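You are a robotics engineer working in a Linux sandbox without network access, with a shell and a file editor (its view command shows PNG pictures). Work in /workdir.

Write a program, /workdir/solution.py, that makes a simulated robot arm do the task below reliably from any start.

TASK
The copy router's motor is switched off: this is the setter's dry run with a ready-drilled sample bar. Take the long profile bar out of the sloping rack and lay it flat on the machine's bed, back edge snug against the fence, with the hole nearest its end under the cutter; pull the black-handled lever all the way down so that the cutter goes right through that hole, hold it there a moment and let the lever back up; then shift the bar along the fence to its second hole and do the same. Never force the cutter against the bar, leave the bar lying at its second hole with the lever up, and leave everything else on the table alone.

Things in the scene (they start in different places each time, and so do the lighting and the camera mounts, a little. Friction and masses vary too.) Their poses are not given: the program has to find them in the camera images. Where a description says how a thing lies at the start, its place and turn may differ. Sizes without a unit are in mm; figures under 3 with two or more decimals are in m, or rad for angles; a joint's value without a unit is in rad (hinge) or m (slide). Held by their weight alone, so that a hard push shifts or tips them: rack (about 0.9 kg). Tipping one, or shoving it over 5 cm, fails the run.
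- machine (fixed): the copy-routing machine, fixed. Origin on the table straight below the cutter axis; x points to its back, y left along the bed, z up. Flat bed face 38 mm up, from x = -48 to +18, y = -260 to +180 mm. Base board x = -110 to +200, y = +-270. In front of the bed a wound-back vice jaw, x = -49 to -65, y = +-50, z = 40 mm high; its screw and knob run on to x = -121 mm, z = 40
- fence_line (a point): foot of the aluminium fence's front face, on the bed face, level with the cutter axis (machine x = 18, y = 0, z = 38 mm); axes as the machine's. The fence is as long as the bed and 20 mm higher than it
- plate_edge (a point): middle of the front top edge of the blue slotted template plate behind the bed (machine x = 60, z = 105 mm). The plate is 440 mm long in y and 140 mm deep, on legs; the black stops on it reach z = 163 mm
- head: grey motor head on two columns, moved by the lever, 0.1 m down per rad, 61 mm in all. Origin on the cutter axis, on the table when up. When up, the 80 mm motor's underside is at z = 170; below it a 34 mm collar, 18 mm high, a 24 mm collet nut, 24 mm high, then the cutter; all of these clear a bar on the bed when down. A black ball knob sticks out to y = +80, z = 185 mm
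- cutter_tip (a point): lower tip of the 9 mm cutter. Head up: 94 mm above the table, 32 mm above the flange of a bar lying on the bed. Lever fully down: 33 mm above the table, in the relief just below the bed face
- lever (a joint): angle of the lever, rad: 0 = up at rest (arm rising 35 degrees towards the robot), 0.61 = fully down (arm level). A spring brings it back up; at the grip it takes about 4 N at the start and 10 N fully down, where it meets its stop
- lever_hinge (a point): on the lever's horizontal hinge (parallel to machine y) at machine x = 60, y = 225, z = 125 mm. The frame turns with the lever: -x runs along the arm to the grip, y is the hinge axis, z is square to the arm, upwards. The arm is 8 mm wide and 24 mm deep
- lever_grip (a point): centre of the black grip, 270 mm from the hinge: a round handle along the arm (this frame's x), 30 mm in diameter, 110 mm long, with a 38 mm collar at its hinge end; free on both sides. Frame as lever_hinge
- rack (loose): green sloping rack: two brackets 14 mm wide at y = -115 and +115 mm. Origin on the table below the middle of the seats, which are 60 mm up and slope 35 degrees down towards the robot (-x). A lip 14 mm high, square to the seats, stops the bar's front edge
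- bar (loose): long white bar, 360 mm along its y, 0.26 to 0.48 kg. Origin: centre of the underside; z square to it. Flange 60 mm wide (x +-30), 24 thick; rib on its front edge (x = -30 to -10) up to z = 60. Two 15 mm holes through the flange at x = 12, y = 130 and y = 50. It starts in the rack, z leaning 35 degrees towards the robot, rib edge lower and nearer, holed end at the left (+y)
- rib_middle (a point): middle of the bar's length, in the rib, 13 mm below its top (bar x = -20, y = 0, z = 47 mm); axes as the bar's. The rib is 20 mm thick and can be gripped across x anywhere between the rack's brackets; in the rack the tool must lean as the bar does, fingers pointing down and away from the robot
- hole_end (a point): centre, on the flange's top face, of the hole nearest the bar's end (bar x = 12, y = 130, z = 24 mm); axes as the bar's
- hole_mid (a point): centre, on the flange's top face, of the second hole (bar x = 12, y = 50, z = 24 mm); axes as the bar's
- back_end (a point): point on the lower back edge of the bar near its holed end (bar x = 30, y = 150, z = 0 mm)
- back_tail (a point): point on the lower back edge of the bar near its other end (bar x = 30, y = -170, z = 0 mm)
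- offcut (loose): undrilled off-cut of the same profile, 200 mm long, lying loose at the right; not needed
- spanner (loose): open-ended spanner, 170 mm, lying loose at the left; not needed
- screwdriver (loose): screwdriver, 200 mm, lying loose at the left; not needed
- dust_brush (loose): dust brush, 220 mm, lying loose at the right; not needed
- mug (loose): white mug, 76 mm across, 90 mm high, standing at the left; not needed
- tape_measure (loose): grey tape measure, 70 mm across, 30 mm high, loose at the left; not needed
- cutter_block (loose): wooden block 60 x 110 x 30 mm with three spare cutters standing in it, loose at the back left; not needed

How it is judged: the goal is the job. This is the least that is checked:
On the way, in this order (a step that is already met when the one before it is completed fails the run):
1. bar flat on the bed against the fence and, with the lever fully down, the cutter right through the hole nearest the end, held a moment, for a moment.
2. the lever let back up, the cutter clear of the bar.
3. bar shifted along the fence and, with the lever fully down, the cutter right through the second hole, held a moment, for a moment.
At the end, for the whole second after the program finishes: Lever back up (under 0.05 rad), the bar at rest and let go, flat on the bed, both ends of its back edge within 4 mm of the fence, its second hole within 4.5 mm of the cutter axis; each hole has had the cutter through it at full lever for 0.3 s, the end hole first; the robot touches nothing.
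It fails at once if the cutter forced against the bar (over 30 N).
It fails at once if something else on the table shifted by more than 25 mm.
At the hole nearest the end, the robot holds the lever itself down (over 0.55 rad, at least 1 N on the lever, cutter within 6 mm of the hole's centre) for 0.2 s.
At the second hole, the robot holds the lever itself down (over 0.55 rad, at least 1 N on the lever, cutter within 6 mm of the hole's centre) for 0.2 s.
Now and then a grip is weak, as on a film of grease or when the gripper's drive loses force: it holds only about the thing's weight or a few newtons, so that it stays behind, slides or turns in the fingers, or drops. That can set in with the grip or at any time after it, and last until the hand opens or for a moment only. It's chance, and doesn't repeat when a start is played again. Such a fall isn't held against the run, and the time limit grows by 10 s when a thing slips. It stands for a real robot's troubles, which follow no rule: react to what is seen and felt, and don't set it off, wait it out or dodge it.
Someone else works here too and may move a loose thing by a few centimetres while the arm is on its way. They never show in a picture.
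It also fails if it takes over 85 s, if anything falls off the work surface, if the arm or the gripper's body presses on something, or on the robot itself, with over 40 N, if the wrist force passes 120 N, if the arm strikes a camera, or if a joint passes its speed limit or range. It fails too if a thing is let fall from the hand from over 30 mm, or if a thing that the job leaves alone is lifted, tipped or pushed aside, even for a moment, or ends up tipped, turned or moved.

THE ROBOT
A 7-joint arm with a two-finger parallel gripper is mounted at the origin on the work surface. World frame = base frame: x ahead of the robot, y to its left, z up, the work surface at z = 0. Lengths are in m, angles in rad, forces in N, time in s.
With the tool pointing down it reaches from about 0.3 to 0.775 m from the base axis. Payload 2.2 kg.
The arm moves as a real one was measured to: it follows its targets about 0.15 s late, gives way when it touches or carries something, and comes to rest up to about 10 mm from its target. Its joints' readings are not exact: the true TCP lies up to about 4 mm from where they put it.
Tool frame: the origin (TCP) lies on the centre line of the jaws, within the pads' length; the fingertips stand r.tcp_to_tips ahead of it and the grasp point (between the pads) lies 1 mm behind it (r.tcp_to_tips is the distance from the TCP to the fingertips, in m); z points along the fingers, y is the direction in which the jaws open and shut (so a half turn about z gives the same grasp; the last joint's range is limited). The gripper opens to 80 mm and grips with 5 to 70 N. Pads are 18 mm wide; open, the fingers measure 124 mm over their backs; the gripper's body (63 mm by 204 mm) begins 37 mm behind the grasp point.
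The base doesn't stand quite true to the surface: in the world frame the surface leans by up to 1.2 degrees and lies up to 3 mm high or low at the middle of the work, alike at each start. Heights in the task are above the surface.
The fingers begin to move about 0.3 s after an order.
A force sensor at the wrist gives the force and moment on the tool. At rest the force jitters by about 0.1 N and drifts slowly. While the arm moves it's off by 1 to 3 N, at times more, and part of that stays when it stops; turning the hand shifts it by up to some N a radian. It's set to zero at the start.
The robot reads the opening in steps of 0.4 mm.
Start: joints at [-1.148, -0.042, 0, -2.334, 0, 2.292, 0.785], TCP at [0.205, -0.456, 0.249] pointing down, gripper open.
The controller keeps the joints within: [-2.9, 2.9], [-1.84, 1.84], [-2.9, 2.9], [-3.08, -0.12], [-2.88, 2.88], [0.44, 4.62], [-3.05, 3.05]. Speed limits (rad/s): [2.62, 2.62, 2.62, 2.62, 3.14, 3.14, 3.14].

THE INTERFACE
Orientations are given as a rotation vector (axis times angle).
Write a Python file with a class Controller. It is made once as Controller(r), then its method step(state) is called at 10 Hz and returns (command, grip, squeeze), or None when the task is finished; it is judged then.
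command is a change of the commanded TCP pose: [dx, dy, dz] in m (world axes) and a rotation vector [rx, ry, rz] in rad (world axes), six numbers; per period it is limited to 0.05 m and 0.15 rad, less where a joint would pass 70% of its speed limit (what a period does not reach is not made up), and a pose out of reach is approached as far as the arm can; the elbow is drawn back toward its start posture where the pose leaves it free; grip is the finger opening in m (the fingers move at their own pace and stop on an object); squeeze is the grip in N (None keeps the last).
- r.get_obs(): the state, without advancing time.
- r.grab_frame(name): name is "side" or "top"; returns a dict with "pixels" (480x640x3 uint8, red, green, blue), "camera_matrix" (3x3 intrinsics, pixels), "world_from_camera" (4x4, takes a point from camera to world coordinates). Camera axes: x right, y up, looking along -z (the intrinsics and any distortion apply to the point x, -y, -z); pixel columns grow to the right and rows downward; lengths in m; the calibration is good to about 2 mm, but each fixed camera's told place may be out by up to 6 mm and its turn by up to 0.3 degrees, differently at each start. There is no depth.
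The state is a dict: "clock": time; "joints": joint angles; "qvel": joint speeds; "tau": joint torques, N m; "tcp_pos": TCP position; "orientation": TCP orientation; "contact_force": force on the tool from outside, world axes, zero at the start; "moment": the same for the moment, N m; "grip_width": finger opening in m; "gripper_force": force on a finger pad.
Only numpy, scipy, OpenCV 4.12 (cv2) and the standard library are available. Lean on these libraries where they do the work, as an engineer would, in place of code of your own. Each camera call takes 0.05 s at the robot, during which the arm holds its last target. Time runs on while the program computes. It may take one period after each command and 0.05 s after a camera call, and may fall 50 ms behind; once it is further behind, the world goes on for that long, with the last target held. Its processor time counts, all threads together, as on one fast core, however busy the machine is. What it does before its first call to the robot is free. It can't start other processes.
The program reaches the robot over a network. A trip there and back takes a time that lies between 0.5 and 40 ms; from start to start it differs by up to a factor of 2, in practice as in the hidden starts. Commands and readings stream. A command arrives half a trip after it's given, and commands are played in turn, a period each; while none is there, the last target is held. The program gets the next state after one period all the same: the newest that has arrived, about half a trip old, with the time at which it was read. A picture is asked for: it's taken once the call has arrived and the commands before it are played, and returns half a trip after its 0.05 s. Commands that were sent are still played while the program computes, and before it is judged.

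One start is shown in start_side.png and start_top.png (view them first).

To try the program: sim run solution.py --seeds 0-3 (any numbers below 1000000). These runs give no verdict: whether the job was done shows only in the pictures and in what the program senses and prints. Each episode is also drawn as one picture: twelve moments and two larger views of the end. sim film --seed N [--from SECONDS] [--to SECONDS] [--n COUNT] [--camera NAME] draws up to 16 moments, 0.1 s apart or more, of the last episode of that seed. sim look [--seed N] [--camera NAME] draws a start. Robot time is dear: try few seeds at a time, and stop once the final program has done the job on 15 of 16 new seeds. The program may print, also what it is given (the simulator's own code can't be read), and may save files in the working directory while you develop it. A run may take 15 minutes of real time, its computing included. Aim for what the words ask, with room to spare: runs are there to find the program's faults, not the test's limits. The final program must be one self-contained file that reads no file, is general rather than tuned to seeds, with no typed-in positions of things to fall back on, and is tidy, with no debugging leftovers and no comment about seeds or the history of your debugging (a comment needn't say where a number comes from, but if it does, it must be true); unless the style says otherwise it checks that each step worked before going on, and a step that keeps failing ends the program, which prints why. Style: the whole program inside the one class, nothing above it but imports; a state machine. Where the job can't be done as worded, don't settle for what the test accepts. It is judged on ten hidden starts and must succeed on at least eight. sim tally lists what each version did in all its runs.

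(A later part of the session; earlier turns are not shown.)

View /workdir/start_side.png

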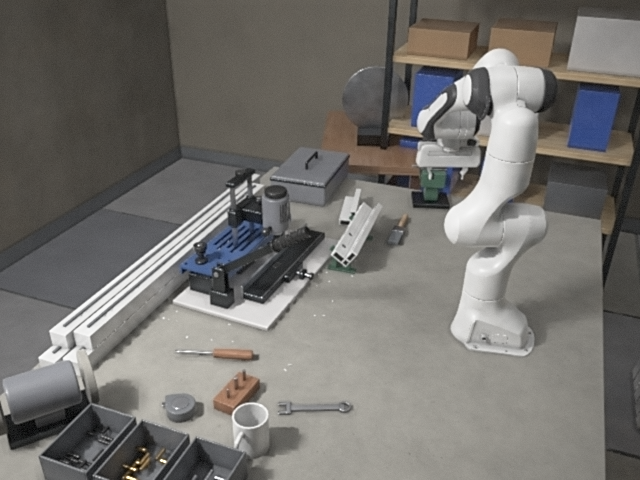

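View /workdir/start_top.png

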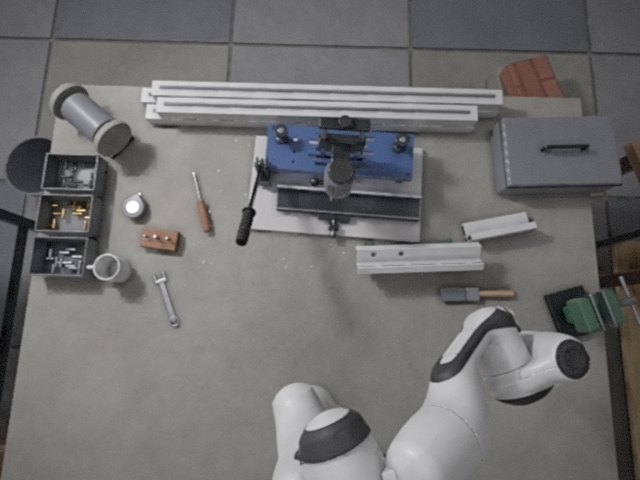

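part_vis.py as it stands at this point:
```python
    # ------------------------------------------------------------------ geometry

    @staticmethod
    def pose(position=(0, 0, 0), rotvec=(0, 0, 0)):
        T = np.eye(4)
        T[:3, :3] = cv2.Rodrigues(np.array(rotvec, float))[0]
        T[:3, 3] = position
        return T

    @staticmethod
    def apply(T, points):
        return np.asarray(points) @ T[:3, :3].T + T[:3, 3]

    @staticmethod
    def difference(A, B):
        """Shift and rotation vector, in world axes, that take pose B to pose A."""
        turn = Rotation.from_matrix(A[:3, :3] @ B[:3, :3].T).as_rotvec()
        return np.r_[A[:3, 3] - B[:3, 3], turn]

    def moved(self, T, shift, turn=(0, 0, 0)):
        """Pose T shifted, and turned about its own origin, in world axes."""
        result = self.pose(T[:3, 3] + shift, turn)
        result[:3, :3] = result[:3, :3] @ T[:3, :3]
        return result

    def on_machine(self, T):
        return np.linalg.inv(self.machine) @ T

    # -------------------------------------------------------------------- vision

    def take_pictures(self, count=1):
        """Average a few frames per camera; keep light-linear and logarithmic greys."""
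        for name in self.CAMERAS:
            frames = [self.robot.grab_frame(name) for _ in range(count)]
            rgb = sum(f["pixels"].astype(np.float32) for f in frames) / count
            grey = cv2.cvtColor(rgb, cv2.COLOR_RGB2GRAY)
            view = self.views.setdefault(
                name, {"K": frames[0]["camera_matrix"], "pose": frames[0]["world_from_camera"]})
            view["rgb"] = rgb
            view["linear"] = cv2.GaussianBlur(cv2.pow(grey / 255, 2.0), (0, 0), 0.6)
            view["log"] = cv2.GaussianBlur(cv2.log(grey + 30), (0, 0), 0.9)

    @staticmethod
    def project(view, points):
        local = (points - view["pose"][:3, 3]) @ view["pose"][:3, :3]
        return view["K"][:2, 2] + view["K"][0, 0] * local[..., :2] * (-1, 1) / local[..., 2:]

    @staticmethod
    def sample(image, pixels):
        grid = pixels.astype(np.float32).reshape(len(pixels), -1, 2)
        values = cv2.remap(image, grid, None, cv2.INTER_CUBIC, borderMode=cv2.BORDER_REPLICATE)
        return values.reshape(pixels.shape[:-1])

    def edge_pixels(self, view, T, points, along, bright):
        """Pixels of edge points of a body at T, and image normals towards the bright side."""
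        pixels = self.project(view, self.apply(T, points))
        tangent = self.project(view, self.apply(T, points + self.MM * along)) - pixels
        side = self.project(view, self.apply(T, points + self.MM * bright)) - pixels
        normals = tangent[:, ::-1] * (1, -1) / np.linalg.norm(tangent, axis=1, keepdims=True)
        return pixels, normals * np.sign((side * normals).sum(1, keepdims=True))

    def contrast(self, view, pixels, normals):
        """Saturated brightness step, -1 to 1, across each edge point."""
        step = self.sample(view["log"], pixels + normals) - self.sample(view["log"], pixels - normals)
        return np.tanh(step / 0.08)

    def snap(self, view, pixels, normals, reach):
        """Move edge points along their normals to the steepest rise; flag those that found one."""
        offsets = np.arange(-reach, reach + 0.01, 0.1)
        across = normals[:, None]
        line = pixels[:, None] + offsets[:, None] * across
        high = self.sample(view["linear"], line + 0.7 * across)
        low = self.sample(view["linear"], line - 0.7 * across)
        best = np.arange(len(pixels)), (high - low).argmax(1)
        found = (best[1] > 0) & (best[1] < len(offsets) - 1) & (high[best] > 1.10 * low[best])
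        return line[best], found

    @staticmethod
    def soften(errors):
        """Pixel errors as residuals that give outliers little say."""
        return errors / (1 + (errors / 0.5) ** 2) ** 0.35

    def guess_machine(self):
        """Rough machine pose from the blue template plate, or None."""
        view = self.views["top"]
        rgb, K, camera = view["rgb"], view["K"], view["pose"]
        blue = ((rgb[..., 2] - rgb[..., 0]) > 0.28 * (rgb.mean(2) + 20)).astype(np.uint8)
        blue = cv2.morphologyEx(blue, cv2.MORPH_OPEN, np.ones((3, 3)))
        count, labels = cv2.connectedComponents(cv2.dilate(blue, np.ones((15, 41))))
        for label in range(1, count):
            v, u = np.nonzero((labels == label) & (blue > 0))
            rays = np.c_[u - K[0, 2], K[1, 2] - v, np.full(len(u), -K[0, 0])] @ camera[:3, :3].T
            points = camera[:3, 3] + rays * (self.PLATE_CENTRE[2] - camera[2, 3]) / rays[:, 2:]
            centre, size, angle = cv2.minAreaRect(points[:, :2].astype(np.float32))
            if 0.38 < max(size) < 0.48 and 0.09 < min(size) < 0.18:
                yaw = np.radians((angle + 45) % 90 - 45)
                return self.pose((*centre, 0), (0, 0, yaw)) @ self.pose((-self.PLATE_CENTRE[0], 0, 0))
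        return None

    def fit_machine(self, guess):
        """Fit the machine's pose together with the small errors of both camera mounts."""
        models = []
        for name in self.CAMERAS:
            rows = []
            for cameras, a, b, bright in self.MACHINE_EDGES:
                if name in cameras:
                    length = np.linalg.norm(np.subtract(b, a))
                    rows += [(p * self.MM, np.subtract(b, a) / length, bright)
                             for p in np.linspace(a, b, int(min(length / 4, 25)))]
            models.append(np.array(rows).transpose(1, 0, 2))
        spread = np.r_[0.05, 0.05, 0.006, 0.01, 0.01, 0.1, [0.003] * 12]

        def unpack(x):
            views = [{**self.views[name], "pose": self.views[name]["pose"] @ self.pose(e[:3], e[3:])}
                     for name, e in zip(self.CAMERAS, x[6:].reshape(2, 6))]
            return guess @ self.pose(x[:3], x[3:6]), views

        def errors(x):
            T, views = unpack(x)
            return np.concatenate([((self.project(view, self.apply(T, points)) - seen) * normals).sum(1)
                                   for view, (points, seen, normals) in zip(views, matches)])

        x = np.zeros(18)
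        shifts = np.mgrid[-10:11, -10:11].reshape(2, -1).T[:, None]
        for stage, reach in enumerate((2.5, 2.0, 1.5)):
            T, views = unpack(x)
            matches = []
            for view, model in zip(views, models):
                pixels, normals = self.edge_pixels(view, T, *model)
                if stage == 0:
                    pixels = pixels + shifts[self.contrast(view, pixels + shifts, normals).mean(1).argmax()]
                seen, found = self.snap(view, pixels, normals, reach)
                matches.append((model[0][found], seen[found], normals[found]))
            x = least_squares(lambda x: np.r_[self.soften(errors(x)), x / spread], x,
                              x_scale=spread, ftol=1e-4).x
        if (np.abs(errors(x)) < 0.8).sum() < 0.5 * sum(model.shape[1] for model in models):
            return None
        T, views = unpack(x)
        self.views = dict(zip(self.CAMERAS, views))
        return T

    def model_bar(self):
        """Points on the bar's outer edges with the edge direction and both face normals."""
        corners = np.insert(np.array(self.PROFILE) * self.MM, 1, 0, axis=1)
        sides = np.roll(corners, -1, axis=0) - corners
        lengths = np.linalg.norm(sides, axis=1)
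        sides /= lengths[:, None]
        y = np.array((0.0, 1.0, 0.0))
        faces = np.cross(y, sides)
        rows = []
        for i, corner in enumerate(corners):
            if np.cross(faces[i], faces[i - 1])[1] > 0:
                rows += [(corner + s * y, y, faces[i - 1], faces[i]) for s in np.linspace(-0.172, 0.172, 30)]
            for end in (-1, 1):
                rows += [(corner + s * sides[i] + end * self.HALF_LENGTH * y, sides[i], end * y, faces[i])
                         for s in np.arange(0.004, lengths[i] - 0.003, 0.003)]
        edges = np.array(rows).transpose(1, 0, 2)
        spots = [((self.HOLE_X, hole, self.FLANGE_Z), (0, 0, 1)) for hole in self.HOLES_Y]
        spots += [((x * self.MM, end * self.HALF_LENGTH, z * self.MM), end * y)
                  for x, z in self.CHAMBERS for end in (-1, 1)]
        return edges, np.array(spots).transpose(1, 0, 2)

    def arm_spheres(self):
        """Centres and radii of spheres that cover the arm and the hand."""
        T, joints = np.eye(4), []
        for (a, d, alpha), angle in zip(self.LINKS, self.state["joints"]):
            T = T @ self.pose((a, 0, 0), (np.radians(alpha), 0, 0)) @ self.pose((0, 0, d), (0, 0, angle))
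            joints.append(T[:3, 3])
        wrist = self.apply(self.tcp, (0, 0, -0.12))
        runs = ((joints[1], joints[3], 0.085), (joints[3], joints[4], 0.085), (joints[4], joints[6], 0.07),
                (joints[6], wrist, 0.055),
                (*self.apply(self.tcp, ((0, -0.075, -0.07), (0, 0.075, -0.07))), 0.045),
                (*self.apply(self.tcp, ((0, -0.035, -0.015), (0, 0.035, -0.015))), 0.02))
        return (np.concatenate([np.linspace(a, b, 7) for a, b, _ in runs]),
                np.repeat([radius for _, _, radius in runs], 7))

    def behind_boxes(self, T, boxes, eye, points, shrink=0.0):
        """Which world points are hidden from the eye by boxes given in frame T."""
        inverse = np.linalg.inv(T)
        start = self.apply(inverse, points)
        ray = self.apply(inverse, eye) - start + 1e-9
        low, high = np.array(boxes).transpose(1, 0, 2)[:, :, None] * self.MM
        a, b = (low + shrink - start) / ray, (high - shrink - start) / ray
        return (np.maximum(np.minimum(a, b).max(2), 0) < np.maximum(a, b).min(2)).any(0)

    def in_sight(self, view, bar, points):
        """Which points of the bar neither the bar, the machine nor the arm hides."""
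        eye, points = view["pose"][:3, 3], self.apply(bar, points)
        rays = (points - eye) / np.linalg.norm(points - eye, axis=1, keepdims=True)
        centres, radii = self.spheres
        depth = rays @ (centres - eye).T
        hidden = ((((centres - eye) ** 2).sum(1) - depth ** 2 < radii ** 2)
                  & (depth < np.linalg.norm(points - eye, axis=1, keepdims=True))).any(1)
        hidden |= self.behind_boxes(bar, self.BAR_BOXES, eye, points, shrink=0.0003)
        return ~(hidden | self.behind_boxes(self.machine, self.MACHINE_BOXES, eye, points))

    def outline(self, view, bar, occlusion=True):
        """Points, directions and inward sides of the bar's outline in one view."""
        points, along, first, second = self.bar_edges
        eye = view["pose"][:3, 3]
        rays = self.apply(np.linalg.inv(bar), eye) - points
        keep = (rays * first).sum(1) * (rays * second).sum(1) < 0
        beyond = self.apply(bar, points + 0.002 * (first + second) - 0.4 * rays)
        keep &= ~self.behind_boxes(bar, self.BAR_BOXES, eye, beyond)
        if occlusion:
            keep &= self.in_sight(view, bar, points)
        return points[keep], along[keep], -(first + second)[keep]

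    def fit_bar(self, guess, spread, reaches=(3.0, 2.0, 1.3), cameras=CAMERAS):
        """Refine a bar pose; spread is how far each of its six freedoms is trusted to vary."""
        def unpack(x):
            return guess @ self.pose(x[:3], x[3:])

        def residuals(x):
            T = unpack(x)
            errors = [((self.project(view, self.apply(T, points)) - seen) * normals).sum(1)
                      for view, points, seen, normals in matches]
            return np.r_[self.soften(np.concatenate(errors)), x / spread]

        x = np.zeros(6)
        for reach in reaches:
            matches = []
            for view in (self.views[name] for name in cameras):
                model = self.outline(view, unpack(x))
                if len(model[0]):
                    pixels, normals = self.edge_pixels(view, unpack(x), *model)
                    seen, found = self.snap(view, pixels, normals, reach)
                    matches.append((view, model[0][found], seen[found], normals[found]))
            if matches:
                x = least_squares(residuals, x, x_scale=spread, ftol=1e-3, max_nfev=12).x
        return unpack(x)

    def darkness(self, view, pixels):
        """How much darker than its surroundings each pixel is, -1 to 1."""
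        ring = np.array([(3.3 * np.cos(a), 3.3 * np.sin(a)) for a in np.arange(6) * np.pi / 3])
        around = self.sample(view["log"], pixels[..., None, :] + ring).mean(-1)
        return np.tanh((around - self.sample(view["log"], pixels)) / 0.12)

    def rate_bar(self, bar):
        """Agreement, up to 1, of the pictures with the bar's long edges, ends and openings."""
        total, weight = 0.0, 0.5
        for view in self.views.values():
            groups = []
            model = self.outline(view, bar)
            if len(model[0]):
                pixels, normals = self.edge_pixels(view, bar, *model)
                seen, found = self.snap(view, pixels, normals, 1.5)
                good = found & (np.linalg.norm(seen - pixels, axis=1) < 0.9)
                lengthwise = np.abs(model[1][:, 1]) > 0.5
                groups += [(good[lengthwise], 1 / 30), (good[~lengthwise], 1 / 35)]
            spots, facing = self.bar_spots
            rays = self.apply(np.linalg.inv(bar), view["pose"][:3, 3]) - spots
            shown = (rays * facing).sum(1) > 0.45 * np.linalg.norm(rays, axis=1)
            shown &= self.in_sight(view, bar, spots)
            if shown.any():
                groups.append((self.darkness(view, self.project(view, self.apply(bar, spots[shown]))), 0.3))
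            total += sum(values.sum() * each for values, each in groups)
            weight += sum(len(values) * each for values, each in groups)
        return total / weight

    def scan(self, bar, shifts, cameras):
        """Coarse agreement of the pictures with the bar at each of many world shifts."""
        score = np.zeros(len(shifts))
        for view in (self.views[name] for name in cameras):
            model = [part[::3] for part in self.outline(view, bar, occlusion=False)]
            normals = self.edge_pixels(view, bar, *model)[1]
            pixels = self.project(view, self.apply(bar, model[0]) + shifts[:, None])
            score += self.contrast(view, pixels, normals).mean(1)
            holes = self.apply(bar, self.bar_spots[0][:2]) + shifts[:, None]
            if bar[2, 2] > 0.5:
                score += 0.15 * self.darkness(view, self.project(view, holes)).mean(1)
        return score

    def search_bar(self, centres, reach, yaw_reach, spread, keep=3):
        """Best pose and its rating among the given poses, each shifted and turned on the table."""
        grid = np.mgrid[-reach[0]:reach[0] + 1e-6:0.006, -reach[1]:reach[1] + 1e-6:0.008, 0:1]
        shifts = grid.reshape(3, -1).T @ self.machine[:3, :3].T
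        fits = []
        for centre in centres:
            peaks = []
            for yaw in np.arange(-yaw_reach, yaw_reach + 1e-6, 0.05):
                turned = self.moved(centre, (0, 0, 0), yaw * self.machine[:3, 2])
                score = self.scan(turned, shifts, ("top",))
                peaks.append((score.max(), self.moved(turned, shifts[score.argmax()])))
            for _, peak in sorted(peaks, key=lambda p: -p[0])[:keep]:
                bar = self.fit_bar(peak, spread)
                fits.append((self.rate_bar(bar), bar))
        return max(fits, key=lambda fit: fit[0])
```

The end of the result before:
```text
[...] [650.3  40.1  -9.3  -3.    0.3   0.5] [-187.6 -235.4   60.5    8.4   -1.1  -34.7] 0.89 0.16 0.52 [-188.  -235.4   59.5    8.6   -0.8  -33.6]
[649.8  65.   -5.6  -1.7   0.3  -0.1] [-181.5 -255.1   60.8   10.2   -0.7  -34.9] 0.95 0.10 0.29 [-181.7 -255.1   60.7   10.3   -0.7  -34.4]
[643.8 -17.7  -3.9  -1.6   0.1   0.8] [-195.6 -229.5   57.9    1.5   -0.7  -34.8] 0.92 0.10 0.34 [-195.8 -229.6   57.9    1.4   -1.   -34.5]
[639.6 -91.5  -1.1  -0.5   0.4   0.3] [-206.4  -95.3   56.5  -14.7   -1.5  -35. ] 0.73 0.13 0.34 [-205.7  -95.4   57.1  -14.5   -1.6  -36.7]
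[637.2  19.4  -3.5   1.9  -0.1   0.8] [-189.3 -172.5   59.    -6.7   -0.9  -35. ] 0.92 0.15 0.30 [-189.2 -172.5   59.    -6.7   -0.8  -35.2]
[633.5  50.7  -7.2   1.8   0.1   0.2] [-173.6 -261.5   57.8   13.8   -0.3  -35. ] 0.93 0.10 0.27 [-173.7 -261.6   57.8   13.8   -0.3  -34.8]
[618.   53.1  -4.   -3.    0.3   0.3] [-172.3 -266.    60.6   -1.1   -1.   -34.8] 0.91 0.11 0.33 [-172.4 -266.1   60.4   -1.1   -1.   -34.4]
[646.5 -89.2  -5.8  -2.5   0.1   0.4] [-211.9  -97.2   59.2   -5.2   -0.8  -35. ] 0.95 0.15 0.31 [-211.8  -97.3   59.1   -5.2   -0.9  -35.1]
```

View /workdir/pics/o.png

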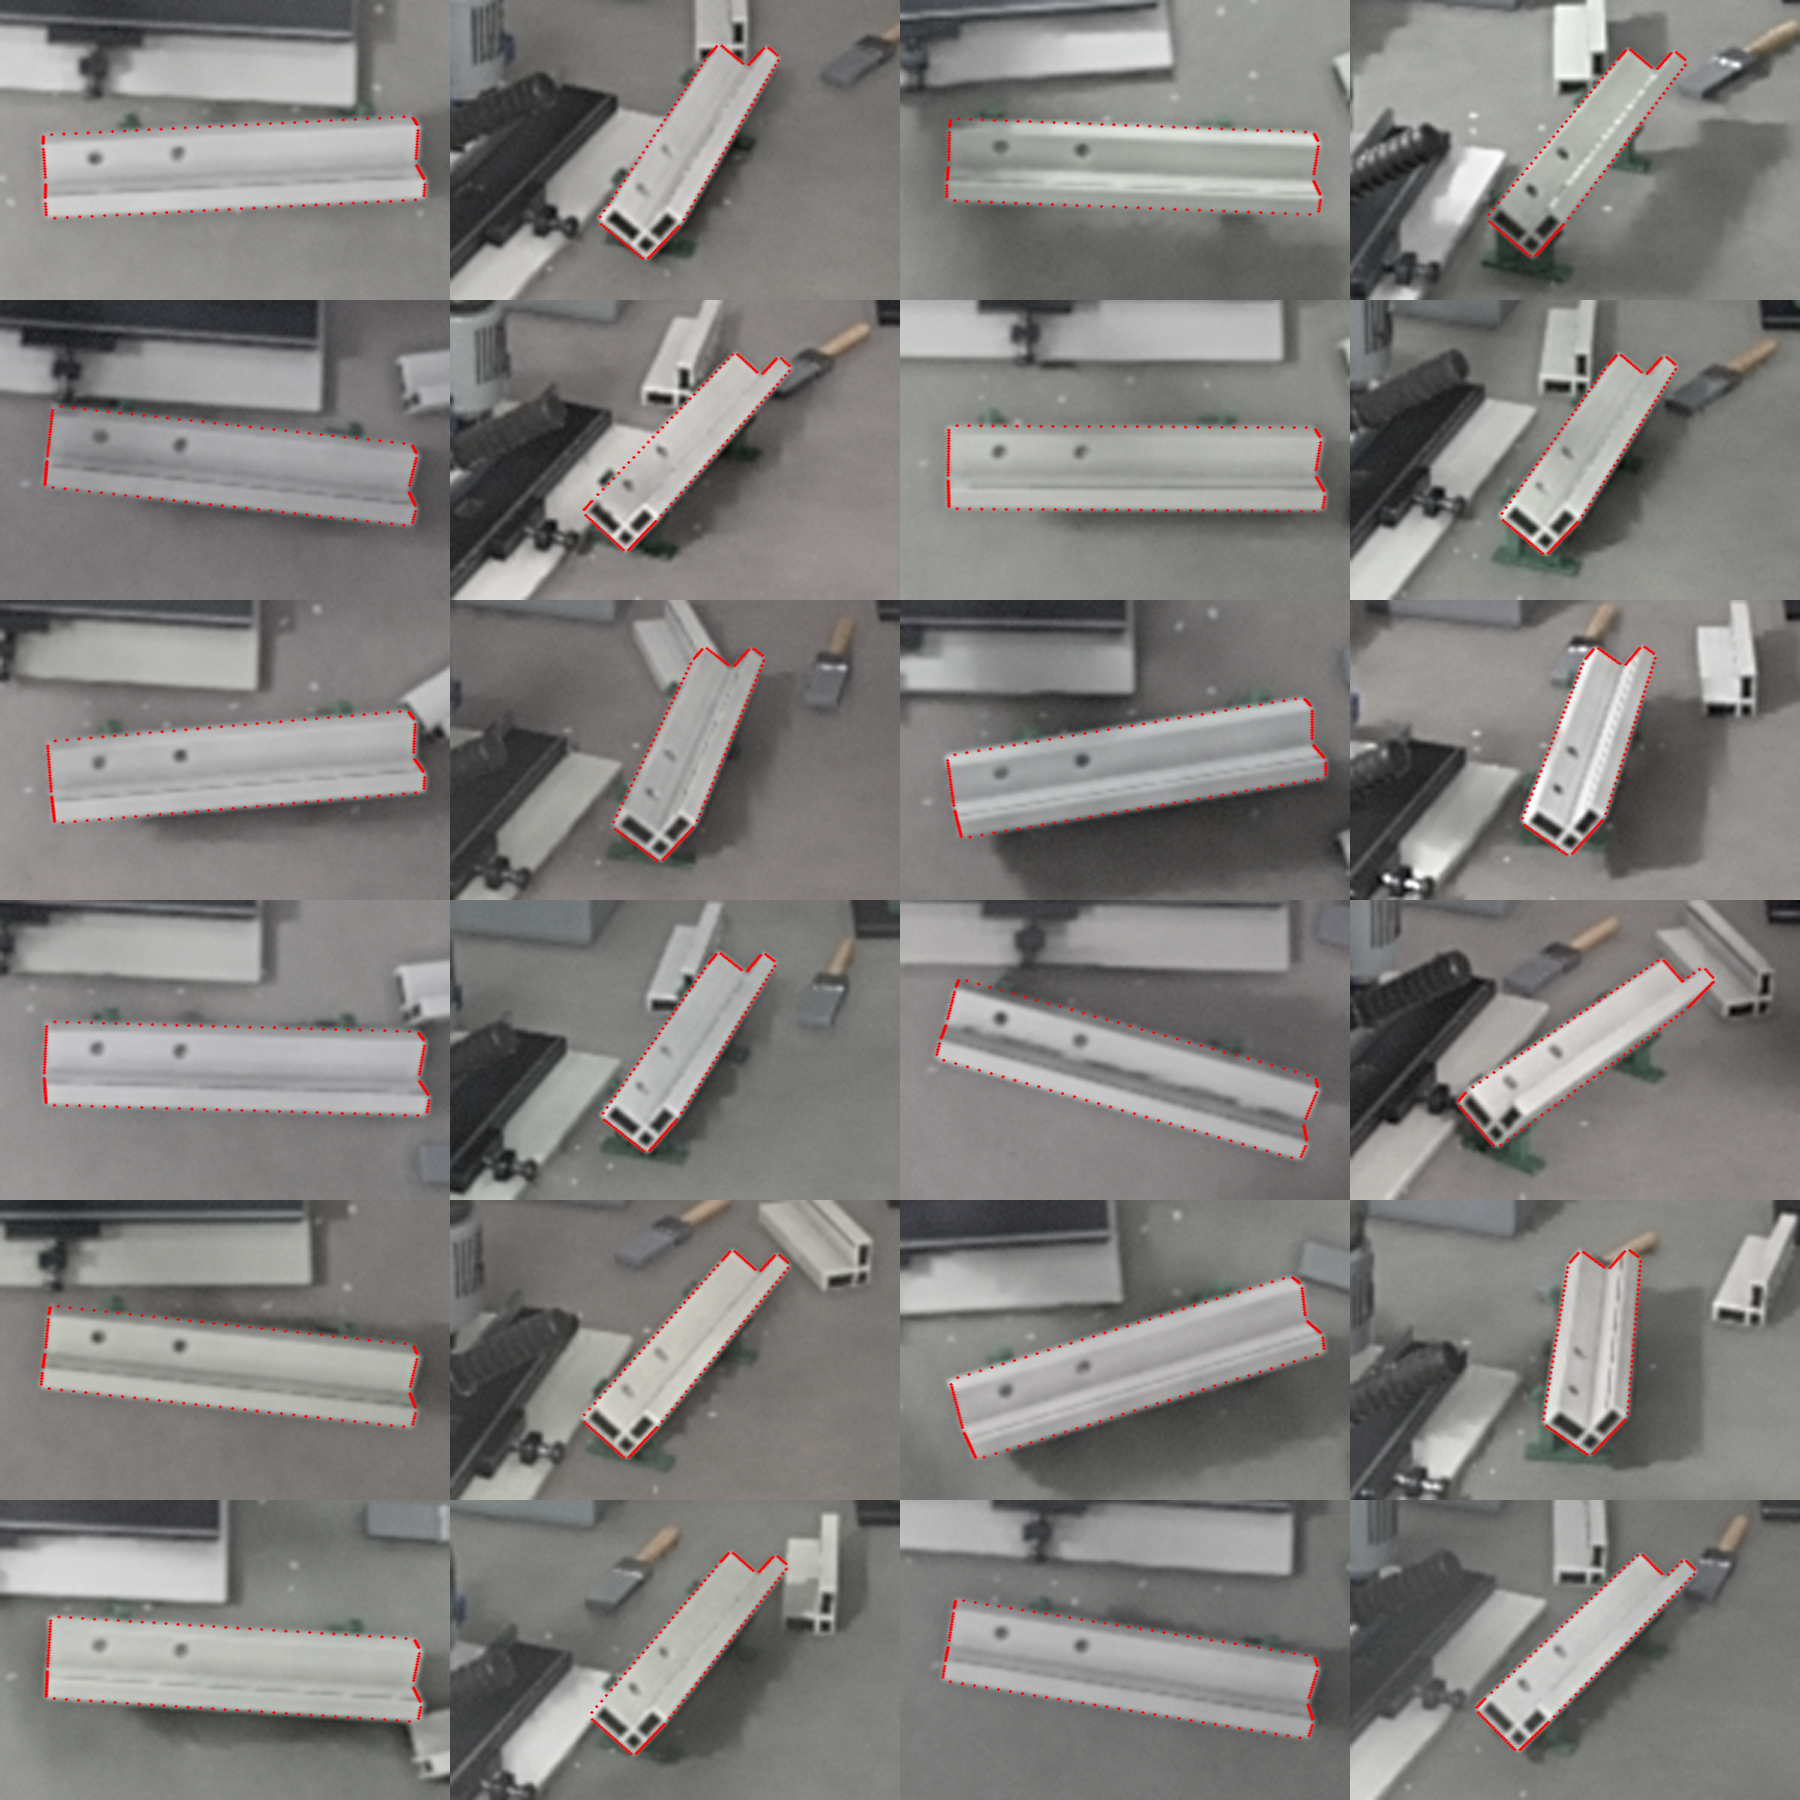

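```bash
cd /workdir; cat > part_main.py <<'E'
    # How far a fitted bar pose may stray from its guess: x, y, z (m), then about x, y, z (rad).
    RESTING = np.array((0.02, 0.02, 0.01, 0.002, 0.004, 0.1))
    LYING_FLAT = np.array((0.02, 0.02, 0.0001, 0.0005, 0.0005, 0.1))
    FREE = np.array((0.02, 0.02, 0.02, 0.2, 0.2, 0.2))
    GOOD_RATING = 0.55

    RIB_OPENING, LEVER_OPENING = 0.056, 0.066
    HOVER = 0.050
    MAX_FAULTS = 6

    def __init__(self, r):
        self.bar_edges, self.bar_spots = self.model_bar()
        self.robot = r
        self.views = {}
        self.sense(r.get_obs())
        self.machine = self.bar = None
        self.in_hand = None  # the bar's pose in the tool frame while it is held
        self.hole = 0  # index of the hole being worked on
        self.faults = 0

        self.goal = self.tcp.copy()  # where the tool should be
        self.sent = self.tcp.copy()  # the sum of all commands
        self.past_goals = [self.goal] * 3
        self.trim = np.zeros(6)  # added to the goal against friction, sag and contact
        self.yielding = None  # axes and their force targets while in contact
        self.tare = np.zeros(3)
        self.opening, self.squeeze = self.RIB_OPENING, 60

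        self.states = {state.__name__: state for state in (
            self.survey, self.approach, self.grasp, self.carry, self.seat, self.align,
            self.release, self.inspect, self.pull, self.recover)}
        self.enter("survey")

    def step(self, state):
        self.sense(state)
        while self.task is not None:
            try:
                next(self.task)
                return self.command(), self.opening, self.squeeze
            except StopIteration as finished:
                self.enter(finished.value)
            except self.Fault as fault:
                self.faults += 1
                print(f"{state['clock']:.1f} s, {self.phase}: {fault}")
                if self.faults > self.MAX_FAULTS:
                    print(f"Giving up after {self.faults} failed steps.")
                    return None
                self.enter("survey" if self.bar is None else "recover")
        return None

    def enter(self, phase):
        self.phase = phase
        self.task = self.states[phase]() if phase else None

    # -------------------------------------------------------------------- states

    def survey(self):
        """Find the machine, then the bar in the rack in front of it."""
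        yield
        self.take_pictures(2)
        guess = self.guess_machine()
        self.machine = None if guess is None else self.fit_machine(guess)
        if self.machine is None:
            raise self.Fault("the machine is not to be seen")
        front = self.machine @ self.pose((-0.22, -0.10, self.RACK_Z), (0, -self.RACK_SLOPE, 0))
        rating, bar = self.search_bar([front], (0.12, 0.28), 0.45, self.RESTING)
        if rating < self.GOOD_RATING:
            raise self.Fault("no bar in front of the machine")
        self.bar = bar
        return "approach"

    def approach(self):
        """Bring the open hand over the rib and make sure the bar is still there."""
        self.opening = self.RIB_OPENING
        for _ in range(4):
            hover = self.backed_off(self.rib_grasp(), self.HOVER)
            yield from self.travel(hover)
            yield from self.settle(0.004)
            self.find_bar()
            change = self.difference(self.backed_off(self.rib_grasp(), self.HOVER), hover)
            if np.linalg.norm(change[:3]) < 0.008 and np.linalg.norm(change[3:]) < 0.06:
                return "grasp"
        raise self.Fault("the bar does not stay put")

    def grasp(self):
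        """Go down over the rib and close on it."""
        self.tare = self.state["contact_force"]
        target = self.rib_grasp()
        yield from self.glide([target], 0.07, guard=9)
        yield from self.close_on(0.020, "the rib")
        seen = np.linalg.inv(self.tcp) @ self.bar
        self.in_hand = np.linalg.inv(target) @ self.bar
        self.in_hand[[0, 2], 3] = seen[[0, 2], 3]
        return "seat" if self.lies_on_bed() else "carry"

    def carry(self):
        """Lift the bar, level it, and bring its flange in under the cutter."""
        self.stop_yielding()
        start = self.on_machine(self.goal @ self.in_hand)
        y = self.seated(0)[1, 3]
        height = max(start[2, 3] + 0.045, 0.085)
        lifted = self.moved(start, (0, 0, 0.022))
        level = self.pose((min(start[0, 3] + 0.025, -0.08), 0.7 * start[1, 3] + 0.3 * y, height),
                          (0, -0.1, 0.5 * self.difference(start, np.eye(4))[5]))
        before = self.pose((-0.070, y, height - 0.012))
        yield from self.glide([self.hand_for(T) for T in (lifted, level, before)], 0.16)
        yield from self.settle(0.003)
        self.check_bar_in_hand()
        self.tare = self.state["contact_force"]
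        under = self.pose((-0.054, y, self.BED_Z + 0.022)), self.pose((-0.026, y, self.BED_Z + 0.012))
        yield from self.glide([self.hand_for(T) for T in under], 0.08, guard=10)
        return "seat"

    def seat(self):
        """Press the bar down on the bed, then back against the fence."""
        axes = self.machine[:3, :3]
        yield from self.press(axes, (None, None, 5), 2, "the bed")
        flat = self.on_machine(self.goal @ self.in_hand)
        self.goal = self.hand_for(self.pose(flat[:3, 3]))
        yield from self.press(axes, (-11, None, 5), 0, "the fence")
        return "align"

    def align(self):
        """Slide the bar along the fence until the cameras see the hole under the cutter."""
        axes = self.machine[:3, :3]
        wanted = self.seated(self.hole)[1, 3]
        offset = wanted - self.on_machine(self.tcp @ self.in_hand)[1, 3]
        for _ in range(4):
            self.yielding = axes, (-5, None, 4)
            room = self.HAND_Y + 0.025 - self.on_machine(self.tcp)[1, 3]
            along = axes[:, 1] @ (self.tcp - self.goal)[:3, 3] + min(offset, room)
            yield from self.glide([self.moved(self.goal, along * axes[:, 1])], 0.07, guard=30)
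            yield from self.settle(0.0005, axes[:, 1])
            self.yielding = axes, (-5, 0, 4)
            yield from self.wait(0.3)
            self.take_pictures()
            if not self.measure_on_bed(self.seated(self.hole)):
                break
            offset = wanted - self.on_machine(self.bar)[1, 3]
            if abs(offset) < 0.0009 or offset > room + 0.02:
                break
        return "release"

    def release(self):
        """Take the load off the bar, open the hand and lift it clear."""
        self.yielding = self.machine[:3, :3], (-3, 0, 2)
        yield from self.wait(0.2)
        yield from self.let_go(self.LEVER_OPENING)
        return "inspect"

    def inspect(self):
        """From above the lever, check the bar before a stroke and after the last one."""
        yield from self.travel(self.backed_off(self.lever_grasp(), self.HOVER))
        yield from self.settle(0.004)
        self.find_bar(2)
        hole = min(self.hole, 1)
        bar = self.on_machine(self.bar)
        miss = np.linalg.norm(self.apply(bar, (self.HOLE_X, self.HOLES_Y[hole], 0))[:2])
        gaps = self.apply(bar, ((0, 0.17, 0), (0, -0.17, 0)))[:, 0] - self.SEATED_X
        finished = self.hole == len(self.HOLES_Y)
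        if not self.lies_on_bed() or miss > (0.003 if finished else 0.0022) or gaps.min() < -0.003:
            raise self.Fault(f"the hole is {miss / self.MM:.1f} mm off, "
                             f"the bar {-gaps.min() / self.MM:.1f} mm from the fence")
        if finished:
            print("Both holes done.")
            return None
        return "pull"

    def pull(self):
        """Pull the lever to its stop, hold it, and guide it back up."""
        self.tare = self.state["contact_force"]
        yield from self.glide([self.lever_grasp()], 0.09, guard=12)
        yield from self.close_on(0.030, "the lever")
        rest = self.tcp.copy()
        self.stop_yielding()
        angle, reached = yield from self.stroke(rest)
        if reached > self.LEVER_TRAVEL - 0.04:
            yield from self.wait(0.7)
        for part in self.ease(int(4 + 14 * angle)):
            self.follow_lever(rest, angle * (1 - part))
            yield
        yield from self.let_go(self.LEVER_OPENING)
        if reached <= self.LEVER_TRAVEL - 0.04:
            raise self.Fault(f"the lever stopped at {reached:.2f} rad")
        self.hole += 1
        return "approach" if self.hole < len(self.HOLES_Y) else "inspect"

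    def recover(self):
        """Put down whatever is held, stand clear and look for the bar again."""
        if self.in_hand is not None:
            self.bar = self.tcp @ self.in_hand
            if self.state["grip_width"] > 0.012:
                self.squeeze = 20
                yield from self.press(self.machine[:3, :3], (None, None, 8), 2, "a support", 0.15)
        if self.in_hand is not None or self.phase_before in ("grasp", "pull"):
            yield from self.let_go(self.LEVER_OPENING)
        return "approach"

    # ---------------------------------------------------------- parts of the job

    def seated(self, hole):
        """Machine-frame pose of the bar against the fence with a hole under the cutter."""
        return self.pose((self.SEATED_X, -self.HOLES_Y[min(hole, 1)], self.BED_Z))

    def hand_for(self, bar):
        """Tool pose that puts the held bar at a machine-frame pose."""
        return self.machine @ bar @ np.linalg.inv(self.in_hand)

    def backed_off(self, tool, distance):
        return tool @ self.pose((0, 0, -distance))

    def lies_on_bed(self):
        bar = self.on_machine(self.bar)
        return bar[2, 2] > 0.99 and abs(bar[2, 3] - self.BED_Z) < 0.007 and bar[0, 3] > -0.06

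    def rib_grasp(self):
        """Tool pose on the rib: at the middle to lift, further right to slide past the motor."""
        y = 0.0
        if self.lies_on_bed():
            y = self.HAND_Y - max(self.on_machine(self.bar)[1, 3], self.seated(self.hole)[1, 3])
        half_turn = np.array((1, -1, 0)) * np.pi / np.sqrt(2)
        return self.bar @ self.pose((self.RIB_X, np.clip(y, -0.16, 0), self.GRASP_Z), half_turn)

    def lever_frame(self, angle):
        return self.machine @ self.pose(self.HINGE, (0, self.LEVER_TRAVEL - angle, 0))

    def lever_grasp(self):
        return self.lever_frame(0) @ self.pose((-self.LEVER_ARM, 0, -0.005), (np.pi, 0, 0))

    def follow_lever(self, rest, angle):
        """Aim the hand along the lever's arc, yielding along the arm and along the hinge."""
        frame = self.lever_frame(angle)
        self.goal = frame @ np.linalg.inv(self.lever_frame(0)) @ rest
        self.yielding = frame[:3, :3], (0, 0, None)

    def lever_angle(self, tool):
        x, _, z = self.apply(np.linalg.inv(self.lever_frame(0)), tool[:3, 3])
        return np.arctan2(-z, -x)

    def stroke(self, rest):
        """Pull until the lever resists; creep where the cutter enters and near the stop.

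        Returns the angle aimed at and the angle reached.
        """
        angle, speed, surplus = 0.0, 0.0, []
        while True:
            reached = self.lever_angle(self.tcp) - self.lever_angle(rest)
            spring = 4 + 6 * reached / self.LEVER_TRAVEL
            surplus.append(self.lever_frame(reached)[:3, 2] @ self.force - spring)
            if reached > 0.2:
                rise = surplus[-1] - np.median(surplus[-9:-1])
                if rise > (3 if speed < 0.012 else 6):
                    return angle, reached
            if self.state["grip_width"] < 0.02 or reached > self.LEVER_TRAVEL + 0.15:
                return angle, 0.0
            if reached < self.CUTTER_AT_FLANGE + 0.025:
                limit = max(0.4 * (self.CUTTER_AT_FLANGE - 0.012 - angle), 0.005)
            else:
                limit = max(0.4 * (self.LEVER_TRAVEL - 0.008 - angle), 0.008)
            speed = min(speed + 0.012, limit, 0.05)
            angle += speed
            self.follow_lever(rest, angle)
            yield

    def measure_on_bed(self, guess):
        """Measure a bar lying flat near a machine-frame pose; say whether it was there."""
        bar = self.search_bar([self.machine @ guess], (0.006, 0.04), 0, self.LYING_FLAT, keep=1)[1]
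        bar = self.fit_bar(bar, self.LYING_FLAT, (1.5, 1.2), ("top",))
        if self.rate_bar(bar) < self.GOOD_RATING:
            return False
        self.bar = bar
        return True

    def find_bar(self, frames=1):
        """Find the resting bar: where it was, else nearby."""
        self.take_pictures(frames)
        if self.lies_on_bed() and self.measure_on_bed(self.on_machine(self.bar)):
            return
        bar = self.fit_bar(self.bar, self.RESTING)
        rating = self.rate_bar(bar)
        if rating < 0.8:
            rating, bar = max((rating, bar), self.search_bar([self.bar], (0.06, 0.064), 0.25, self.RESTING),
                              key=lambda fit: fit[0])
        if rating < self.GOOD_RATING:
            raise self.Fault("the bar is not where it was")
        self.bar = bar

    def check_bar_in_hand(self):
        """See how the bar really hangs in the hand."""
        self.take_pictures()
        expected = self.tcp @ self.in_hand
        bar = self.fit_bar(expected, self.FREE, (4.0, 3.0, 2.0, 1.3))
        if self.rate_bar(bar) < self.GOOD_RATING:
            raise self.Fault("the bar has moved in the hand")
        self.in_hand[:3, 3] = (np.linalg.inv(self.tcp) @ bar)[:3, 3]

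    # -------------------------------------------------------------------- motion

    def sense(self, state):
        self.state = state
        self.tcp = self.pose(state["tcp_pos"], state["orientation"])

    @property
    def force(self):
        return self.state["contact_force"] - self.tare

    def command(self):
        """Next command: the goal plus a trim that integrates position or force errors."""
        error = np.mean([self.difference(goal, self.tcp) for goal in self.past_goals[:2]], axis=0)
        speed = np.linalg.norm(self.difference(self.past_goals[2], self.past_goals[0]) * self.REACH) / 2
        gain = 0.3 * np.clip(1.5 - speed / 0.008, 0, 1)
        change = gain * error
        if self.yielding is not None:
            change[3:] = 0
            axes, targets = self.yielding
            for axis, target in zip(axes.T, targets):
                if target is not None:
                    give = np.clip(0.0003 * (self.force @ axis - target), -0.002, 0.002)
                    change[:3] += (give - change[:3] @ axis) * axis
        self.trim += change
        self.past_goals = self.past_goals[1:] + [self.goal]
        command = self.difference(self.moved(self.goal, self.trim[:3], self.trim[3:]), self.sent)
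        command /= max(1, np.linalg.norm(command[:3]) / 0.049, np.linalg.norm(command[3:]) / 0.145)
        self.sent = self.moved(self.sent, command[:3], command[3:])
        return command

    REACH = np.array((1, 1, 1, 0.25, 0.25, 0.25))  # weighs a turn against a shift

    def stop_yielding(self):
        """Go back to position control from where the tool is, without a jump in the command."""
        self.yielding = None
        self.goal = self.tcp.copy()
        self.past_goals = [self.goal] * 3
        self.trim = self.difference(self.sent, self.goal)

    @staticmethod
    def ease(steps):
        """Fractions of a path, one per period, with gentle start and stop."""
        t = (np.arange(steps) + 0.5) / steps
        speed = np.minimum(np.minimum(t, 1 - t), 0.3)
        return np.cumsum(speed) / speed.sum()

    def wait(self, seconds):
        for _ in range(round(seconds / self.PERIOD)):
            yield

    def watch(self, guard):
        if self.in_hand is not None and self.state["grip_width"] < 0.012:
            raise self.Fault("the bar has slipped out of the hand")
        if np.linalg.norm(self.force) > guard:
            raise self.Fault("something is in the way")

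    def glide(self, poses, speed, guard=25):
        """Move smoothly through the poses at about the given mean speed."""
        start = self.goal
        points = np.array([self.difference(T, start) for T in (start, *poses)])
        lengths = np.r_[0, np.cumsum(np.linalg.norm(np.diff(points, axis=0) * self.REACH, axis=1) + 1e-6)]
        path = PchipInterpolator(lengths, points)
        for point in path(lengths[-1] * self.ease(int(lengths[-1] / speed / self.PERIOD) + 2)):
            self.goal = self.moved(start, point[:3], point[3:])
            yield
            self.watch(guard)

    def travel(self, target):
        """Move the empty hand to a pose, passing in front of the motor and over the lever."""
        self.tare = self.state["contact_force"]
        here, there = self.on_machine(self.goal), self.on_machine(target)
        via = []
        if (here[2, 3] > 0.27) != (there[2, 3] > 0.27):
            low, high = sorted((here, there), key=lambda T: T[2, 3])
            turn = self.difference(high, low)[3:]
            for share, position in ((0.1, (-0.14, min(low[1, 3], -0.11), 0.23)), (0.7, (-0.17, 0.09, 0.37))):
                via.append(self.machine @ self.moved(low, position - low[:3, 3], share * turn))
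            via = via if here is low else via[::-1]
        elif np.linalg.norm(here[:3, 3] - there[:3, 3]) > 0.1:
            via = [self.moved(self.backed_off(target, 0.02), (0, 0, 0.025))]
        yield from self.glide([*via, target], 0.30)

    def settle(self, tolerance, axis=None):
        """Wait until the tool rests at its goal, or at the goal along one axis."""
        for _ in range(12):
            before = self.tcp
            yield
            error = self.difference(self.goal, self.tcp) * self.REACH
            error = np.linalg.norm(error) if axis is None else abs(error[:3] @ axis)
            if error < tolerance and np.linalg.norm((self.tcp - before)[:3, 3]) < 0.0015:
                return

    def press(self, axes, targets, index, what, reach=0.05):
        """Advance under force control until the tool rests on something along one axis."""
        self.yielding = axes, targets
        axis, start, steady = axes[:, index], self.tcp, 0
        while steady < 2:
            before = self.tcp
            yield
            self.watch(35)
            firm = self.force @ axis / targets[index] > 0.7
            steady = steady + 1 if firm and abs(axis @ (self.tcp - before)[:3, 3]) < 0.0003 else 0
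            if abs(axis @ (self.tcp - start)[:3, 3]) > reach:
                raise self.Fault(f"{what} was not reached")

    def close_on(self, width, what):
        """Close the fingers, letting the hand centre itself on the thing."""
        self.opening, self.squeeze = 0.0, 60
        yield from self.wait(0.3)
        self.yielding = self.tcp[:3, :3], (None, 0, None)
        for _ in range(12):
            before = self.state["grip_width"]
            yield
            if before < width + 0.008 and before - self.state["grip_width"] < 0.0005:
                break
        if abs(self.state["grip_width"] - width) > 0.004:
            raise self.Fault(f"the fingers did not close on {what}")

    def let_go(self, opening):
        """Open the fingers and draw the hand back along them."""
        self.opening = opening
        self.in_hand = None
        for _ in range(12):
            yield
            if self.state["grip_width"] > opening - 0.026:
                break
        self.stop_yielding()
        yield from self.glide([self.backed_off(self.goal, self.HOVER)], 0.12)

E
python3 - <<'E'
s=open('/workdir/part_vis.py').read()
s=s.replace('''            view["log"] = cv2.GaussianBlur(cv2.log(grey + 30), (0, 0), 0.9)
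''','''            view["log"] = cv2.GaussianBlur(cv2.log(grey + 30), (0, 0), 0.9)
        self.sense(self.robot.get_obs())
        self.spheres = self.arm_spheres()
''')
open('/workdir/part_vis.py','w').write(s)
s=open('/workdir/part_main.py').read()
s=s.replace("        self.phase = phase\n","        self.phase_before, self.phase = getattr(self,'phase',None), phase\n")
open('/workdir/part_main.py','w').write(s)
E
cat > hook.py <<'E'


import pickle as _pk, os as _os, time as _t
_Base=Controller
class Controller(_Base):
    def __init__(s,r):
        s.L={'steps':[],'pics':[],'notes':[]};s.id=None
        _Base.__init__(s,r)
        _os.makedirs('logs',exist_ok=True);s.id='logs/%03d.pkl'%len(_os.listdir('logs'));open(s.id,'wb').close();print(s.id);s.seq=[]
    def d(s,T):
        T=s.on_machine(T);return ' '.join('%.1f'%v for v in np.r_[T[:3,3]*1e3,Rotation.from_matrix(T[:3,:3]).as_euler('ZXY',degrees=True)])
    def note(s,t): s.L['notes'].append('%.1f %s: %s'%(s.state['clock'],s.phase,t))
    def enter(s,p):
        _Base.enter(s,p);s.note('enter')
    def take_pictures(s,count=1):
        _Base.take_pictures(s,count)
        s.L['pics'].append(dict(state=s.state,phase=s.phase,rgb={n:np.uint8(v['rgb']+.5) for n,v in s.views.items()},bar=s.bar,in_hand=None if s.in_hand is None else s.in_hand.copy(),hole=s.hole));s.note('pic %d'%(len(s.L['pics'])-1))
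    def rate_bar(s,b):
        r=_Base.rate_bar(s,b);s.note('   rate %.2f  %s'%(r,s.d(b)));return r
    def stroke(s,rest):
        r=yield from _Base.stroke(s,rest);s.note('stroke %s'%(r,));return r
    def save(s):
        s.L['machine']=s.machine;s.L['views']={n:{k:v[k] for k in ('K','pose')} for n,v in s.views.items()};_pk.dump(s.L,open(s.id,'wb'))
    def step(s,st):
        try: out=_Base.step(s,st)
        except Exception:
            s.save();raise
        s.L['steps'].append(dict(st,phase=s.phase,goal=s.goal,sent=s.sent,tare=s.tare,yl=s.yielding is not None,op=s.opening))
        if out is None or len(s.L['steps'])%25==0: s.save()
        return out
E
cat > build.sh <<'E'
cat part_head.py part_main.py part_vis.py > solution.py; cat solution.py hook.py > dev.py
E
cat > lg.py <<'E'
import sys,pickle,numpy as np
from scipy.spatial.transform import Rotation as Ro
np.set_printoptions(precision=1,suppress=True,linewidth=200,floatmode='fixed')
L=pickle.load(open('logs/%03d.pkl'%int(sys.argv[1]),'rb'))
if len(sys.argv)==2: print('\n'.join(L['notes']))
else:
  M=L['machine'];R=M[:3,:3]
  for s in L['steps']:
    if float(sys.argv[2])<=s['clock']<=float(sys.argv[3]):
        f=lambda v:' '.join('%6.1f'%x for x in v)
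        print('%5.1f %-7s'%(s['clock'],s['phase']),f((s['tcp_pos']-M[:3,3])@R*1e3),'|e',f((s['tcp_pos']-s['goal'][:3,3])@R*1e3),'|r',f(np.degrees((Ro.from_rotvec(s['orientation'])*Ro.from_matrix(s['goal'][:3,:3]).inv()).as_rotvec())),'|F',f((s['contact_force']-s['tare'])@R),'|w %.1f %.0f'%(s['grip_width']*1e3,s['gripper_force']),'Y'*s['yl'])
E
sh build.sh; sim run dev.py --seeds 0-0; python3 lg.py 0
```

```text
seed 0: stopped at 105.01 s: out of time (105.01 s, 0.52 s of it while the program computed)
  peaks (forces smoothed over 0.04 s; joint_speed as a share of its limit): {'wrist_N': 30.75, 'joint_speed': 0.7}
  printed:
    logs/000.pkl
    39.0 s, inspect: the hole is 2.3 mm off, the bar 1.4 mm from the fence
    52.8 s, inspect: the hole is 2.4 mm off, the bar 1.4 mm from the fence
    65.5 s, inspect: the hole is 2.5 mm off, the bar 1.5 mm from the fence
    78.7 s, inspect: the hole is 2.5 mm off, the bar 1.4 mm from the fence
    91.7 s, inspect: the hole is 2.5 mm off, the bar 1.5 mm from the fence
seed 0 drawn, picture: /workdir/pics/film_14_0.png
1 run
0.0 survey: enter
0.3 survey: pic 0
0.3 survey:    rate 0.85  -175.1 -135.8 57.6 6.2 -0.3 -34.9
0.3 survey:    rate 0.77  -173.9 -134.2 53.6 6.8 1.2 -34.9
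0.3 survey:    rate 0.70  -174.1 -136.6 55.6 5.4 -1.8 -34.9
0.3 approach: enter
3.3 approach: pic 1
3.3 approach:    rate 0.80  -175.4 -135.6 57.6 6.2 -0.4 -34.9
3.3 grasp: enter
5.1 carry: enter
8.1 carry: pic 2
8.1 carry:    rate 0.67  -68.2 -133.5 88.2 -1.1 -1.5 3.5
9.1 seat: enter
11.4 align: enter
12.1 align: pic 3
12.1 align:    rate 0.73  -15.0 -129.1 38.0 0.5 -0.0 -0.0
12.1 align:    rate 0.72  -13.9 -129.2 38.0 0.1 -0.0 -0.0
12.1 release: enter
13.5 inspect: enter
17.4 inspect: pic 4
17.4 inspect:    rate 0.80  -14.1 -129.1 38.0 0.1 -0.0 -0.0
17.4 inspect:    rate 0.81  -13.4 -129.3 38.0 0.0 -0.0 -0.0
17.4 pull: enter
22.5 pull: stroke (0.6279507379200001, np.float64(0.6062862541617084))
25.5 approach: enter
29.5 approach: pic 5
29.5 approach:    rate 0.65  -14.5 -128.8 38.0 0.0 -0.0 -0.0
29.5 approach:    rate 0.60  -12.4 -128.8 38.0 0.1 -0.0 -0.0
29.5 grasp: enter
31.3 seat: enter
32.1 align: enter
33.9 align: pic 6
33.9 align:    rate 0.69  -15.5 -50.6 38.0 -0.4 -0.0 -0.0
33.9 align:    rate 0.67  -15.4 -50.4 38.0 -0.9 -0.0 -0.0
33.9 release: enter
35.3 inspect: enter
39.2 inspect: pic 7
39.2 inspect:    rate 0.74  -14.5 -50.5 38.0 0.2 -0.0 -0.0
39.2 inspect:    rate 0.74  -13.2 -52.0 38.0 0.1 -0.0 -0.0
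39.2 recover: enter
39.2 approach: enter
43.0 approach: pic 8
43.0 approach:    rate 0.72  -14.7 -50.4 38.0 0.0 -0.0 -0.0
43.0 approach:    rate 0.66  -12.9 -50.5 38.0 0.1 -0.0 -0.0
43.0 grasp: enter
44.9 seat: enter
45.9 align: enter
47.7 align: pic 9
47.7 align:    rate 0.67  -15.5 -50.6 38.0 -0.3 -0.0 0.0
47.7 align:    rate 0.65  -13.3 -50.4 38.0 -0.1 -0.0 0.0
47.7 release: enter
49.1 inspect: enter
53.0 inspect: pic 10
53.0 inspect:    rate 0.75  -14.3 -51.3 38.0 0.2 -0.0 -0.0
53.0 inspect:    rate 0.72  -13.2 -52.0 38.0 0.1 -0.0 -0.0
53.0 recover: enter
53.0 approach: enter
56.8 approach: pic 11
56.8 approach:    rate 0.70  -14.8 -50.5 38.0 0.1 -0.0 -0.0
56.8 approach:    rate 0.64  -13.2 -50.5 38.0 -0.1 -0.0 -0.0
56.8 grasp: enter
58.6 seat: enter
59.7 align: enter
60.4 align: pic 12
60.4 align:    rate 0.68  -15.5 -50.6 38.0 -0.4 -0.0 -0.0
60.4 align:    rate 0.54  -11.9 -50.4 38.0 0.5 -0.0 0.0
60.4 release: enter
61.8 inspect: enter
65.7 inspect: pic 13
65.7 inspect:    rate 0.75  -14.2 -51.3 37.9 0.1 -0.0 -0.0
65.7 inspect:    rate 0.73  -13.3 -52.2 37.9 0.1 -0.0 -0.0
65.7 recover: enter
65.7 approach: enter
69.5 approach: pic 14
69.5 approach:    rate 0.73  -14.7 -50.5 37.9 0.0 -0.0 -0.0
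69.5 approach:    rate 0.64  -13.0 -50.5 37.9 0.0 -0.0 -0.0
69.5 grasp: enter
71.4 seat: enter
72.4 align: enter
73.6 align: pic 15
73.6 align:    rate 0.69  -15.4 -50.6 38.0 -0.3 -0.0 0.0
73.6 align:    rate 0.62  -13.4 -50.4 38.0 -0.2 -0.0 -0.0
73.6 release: enter
75.0 inspect: enter
78.9 inspect: pic 16
78.9 inspect:    rate 0.75  -14.3 -51.4 38.0 0.2 -0.0 -0.0
78.9 inspect:    rate 0.73  -13.2 -52.1 38.0 0.1 -0.0 -0.0
78.9 recover: enter
78.9 approach: enter
82.7 approach: pic 17
82.7 approach:    rate 0.73  -14.8 -50.5 38.0 0.1 -0.0 -0.0
82.7 approach:    rate 0.67  -13.3 -50.5 38.0 -0.1 -0.0 -0.0
82.7 grasp: enter
84.5 seat: enter
85.9 align: enter
86.6 align: pic 18
86.6 align:    rate 0.67  -15.6 -50.7 38.0 -0.4 -0.0 0.0
86.6 align:    rate 0.58  -12.5 -50.5 38.0 0.2 -0.0 -0.0
86.6 release: enter
88.0 inspect: enter
91.9 inspect: pic 19
91.9 inspect:    rate 0.74  -14.4 -51.4 38.0 0.2 -0.0 -0.0
91.9 inspect:    rate 0.74  -13.2 -52.2 38.0 0.1 -0.0 -0.0
91.9 recover: enter
91.9 approach: enter
95.7 approach: pic 20
95.7 approach:    rate 0.73  -14.8 -50.6 38.0 0.1 -0.0 -0.0
95.7 approach:    rate 0.68  -13.0 -50.6 38.0 0.1 -0.0 -0.0
95.7 grasp: enter
97.5 seat: enter
98.5 align: enter
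100.3 align: pic 21
100.3 align:    rate 0.70  -15.4 -50.8 38.0 -0.3 -0.0 -0.0
100.3 align:    rate 0.59  -13.1 -50.6 38.0 -0.0 -0.0 -0.0
100.3 release: enter
101.7 inspect: enter
```

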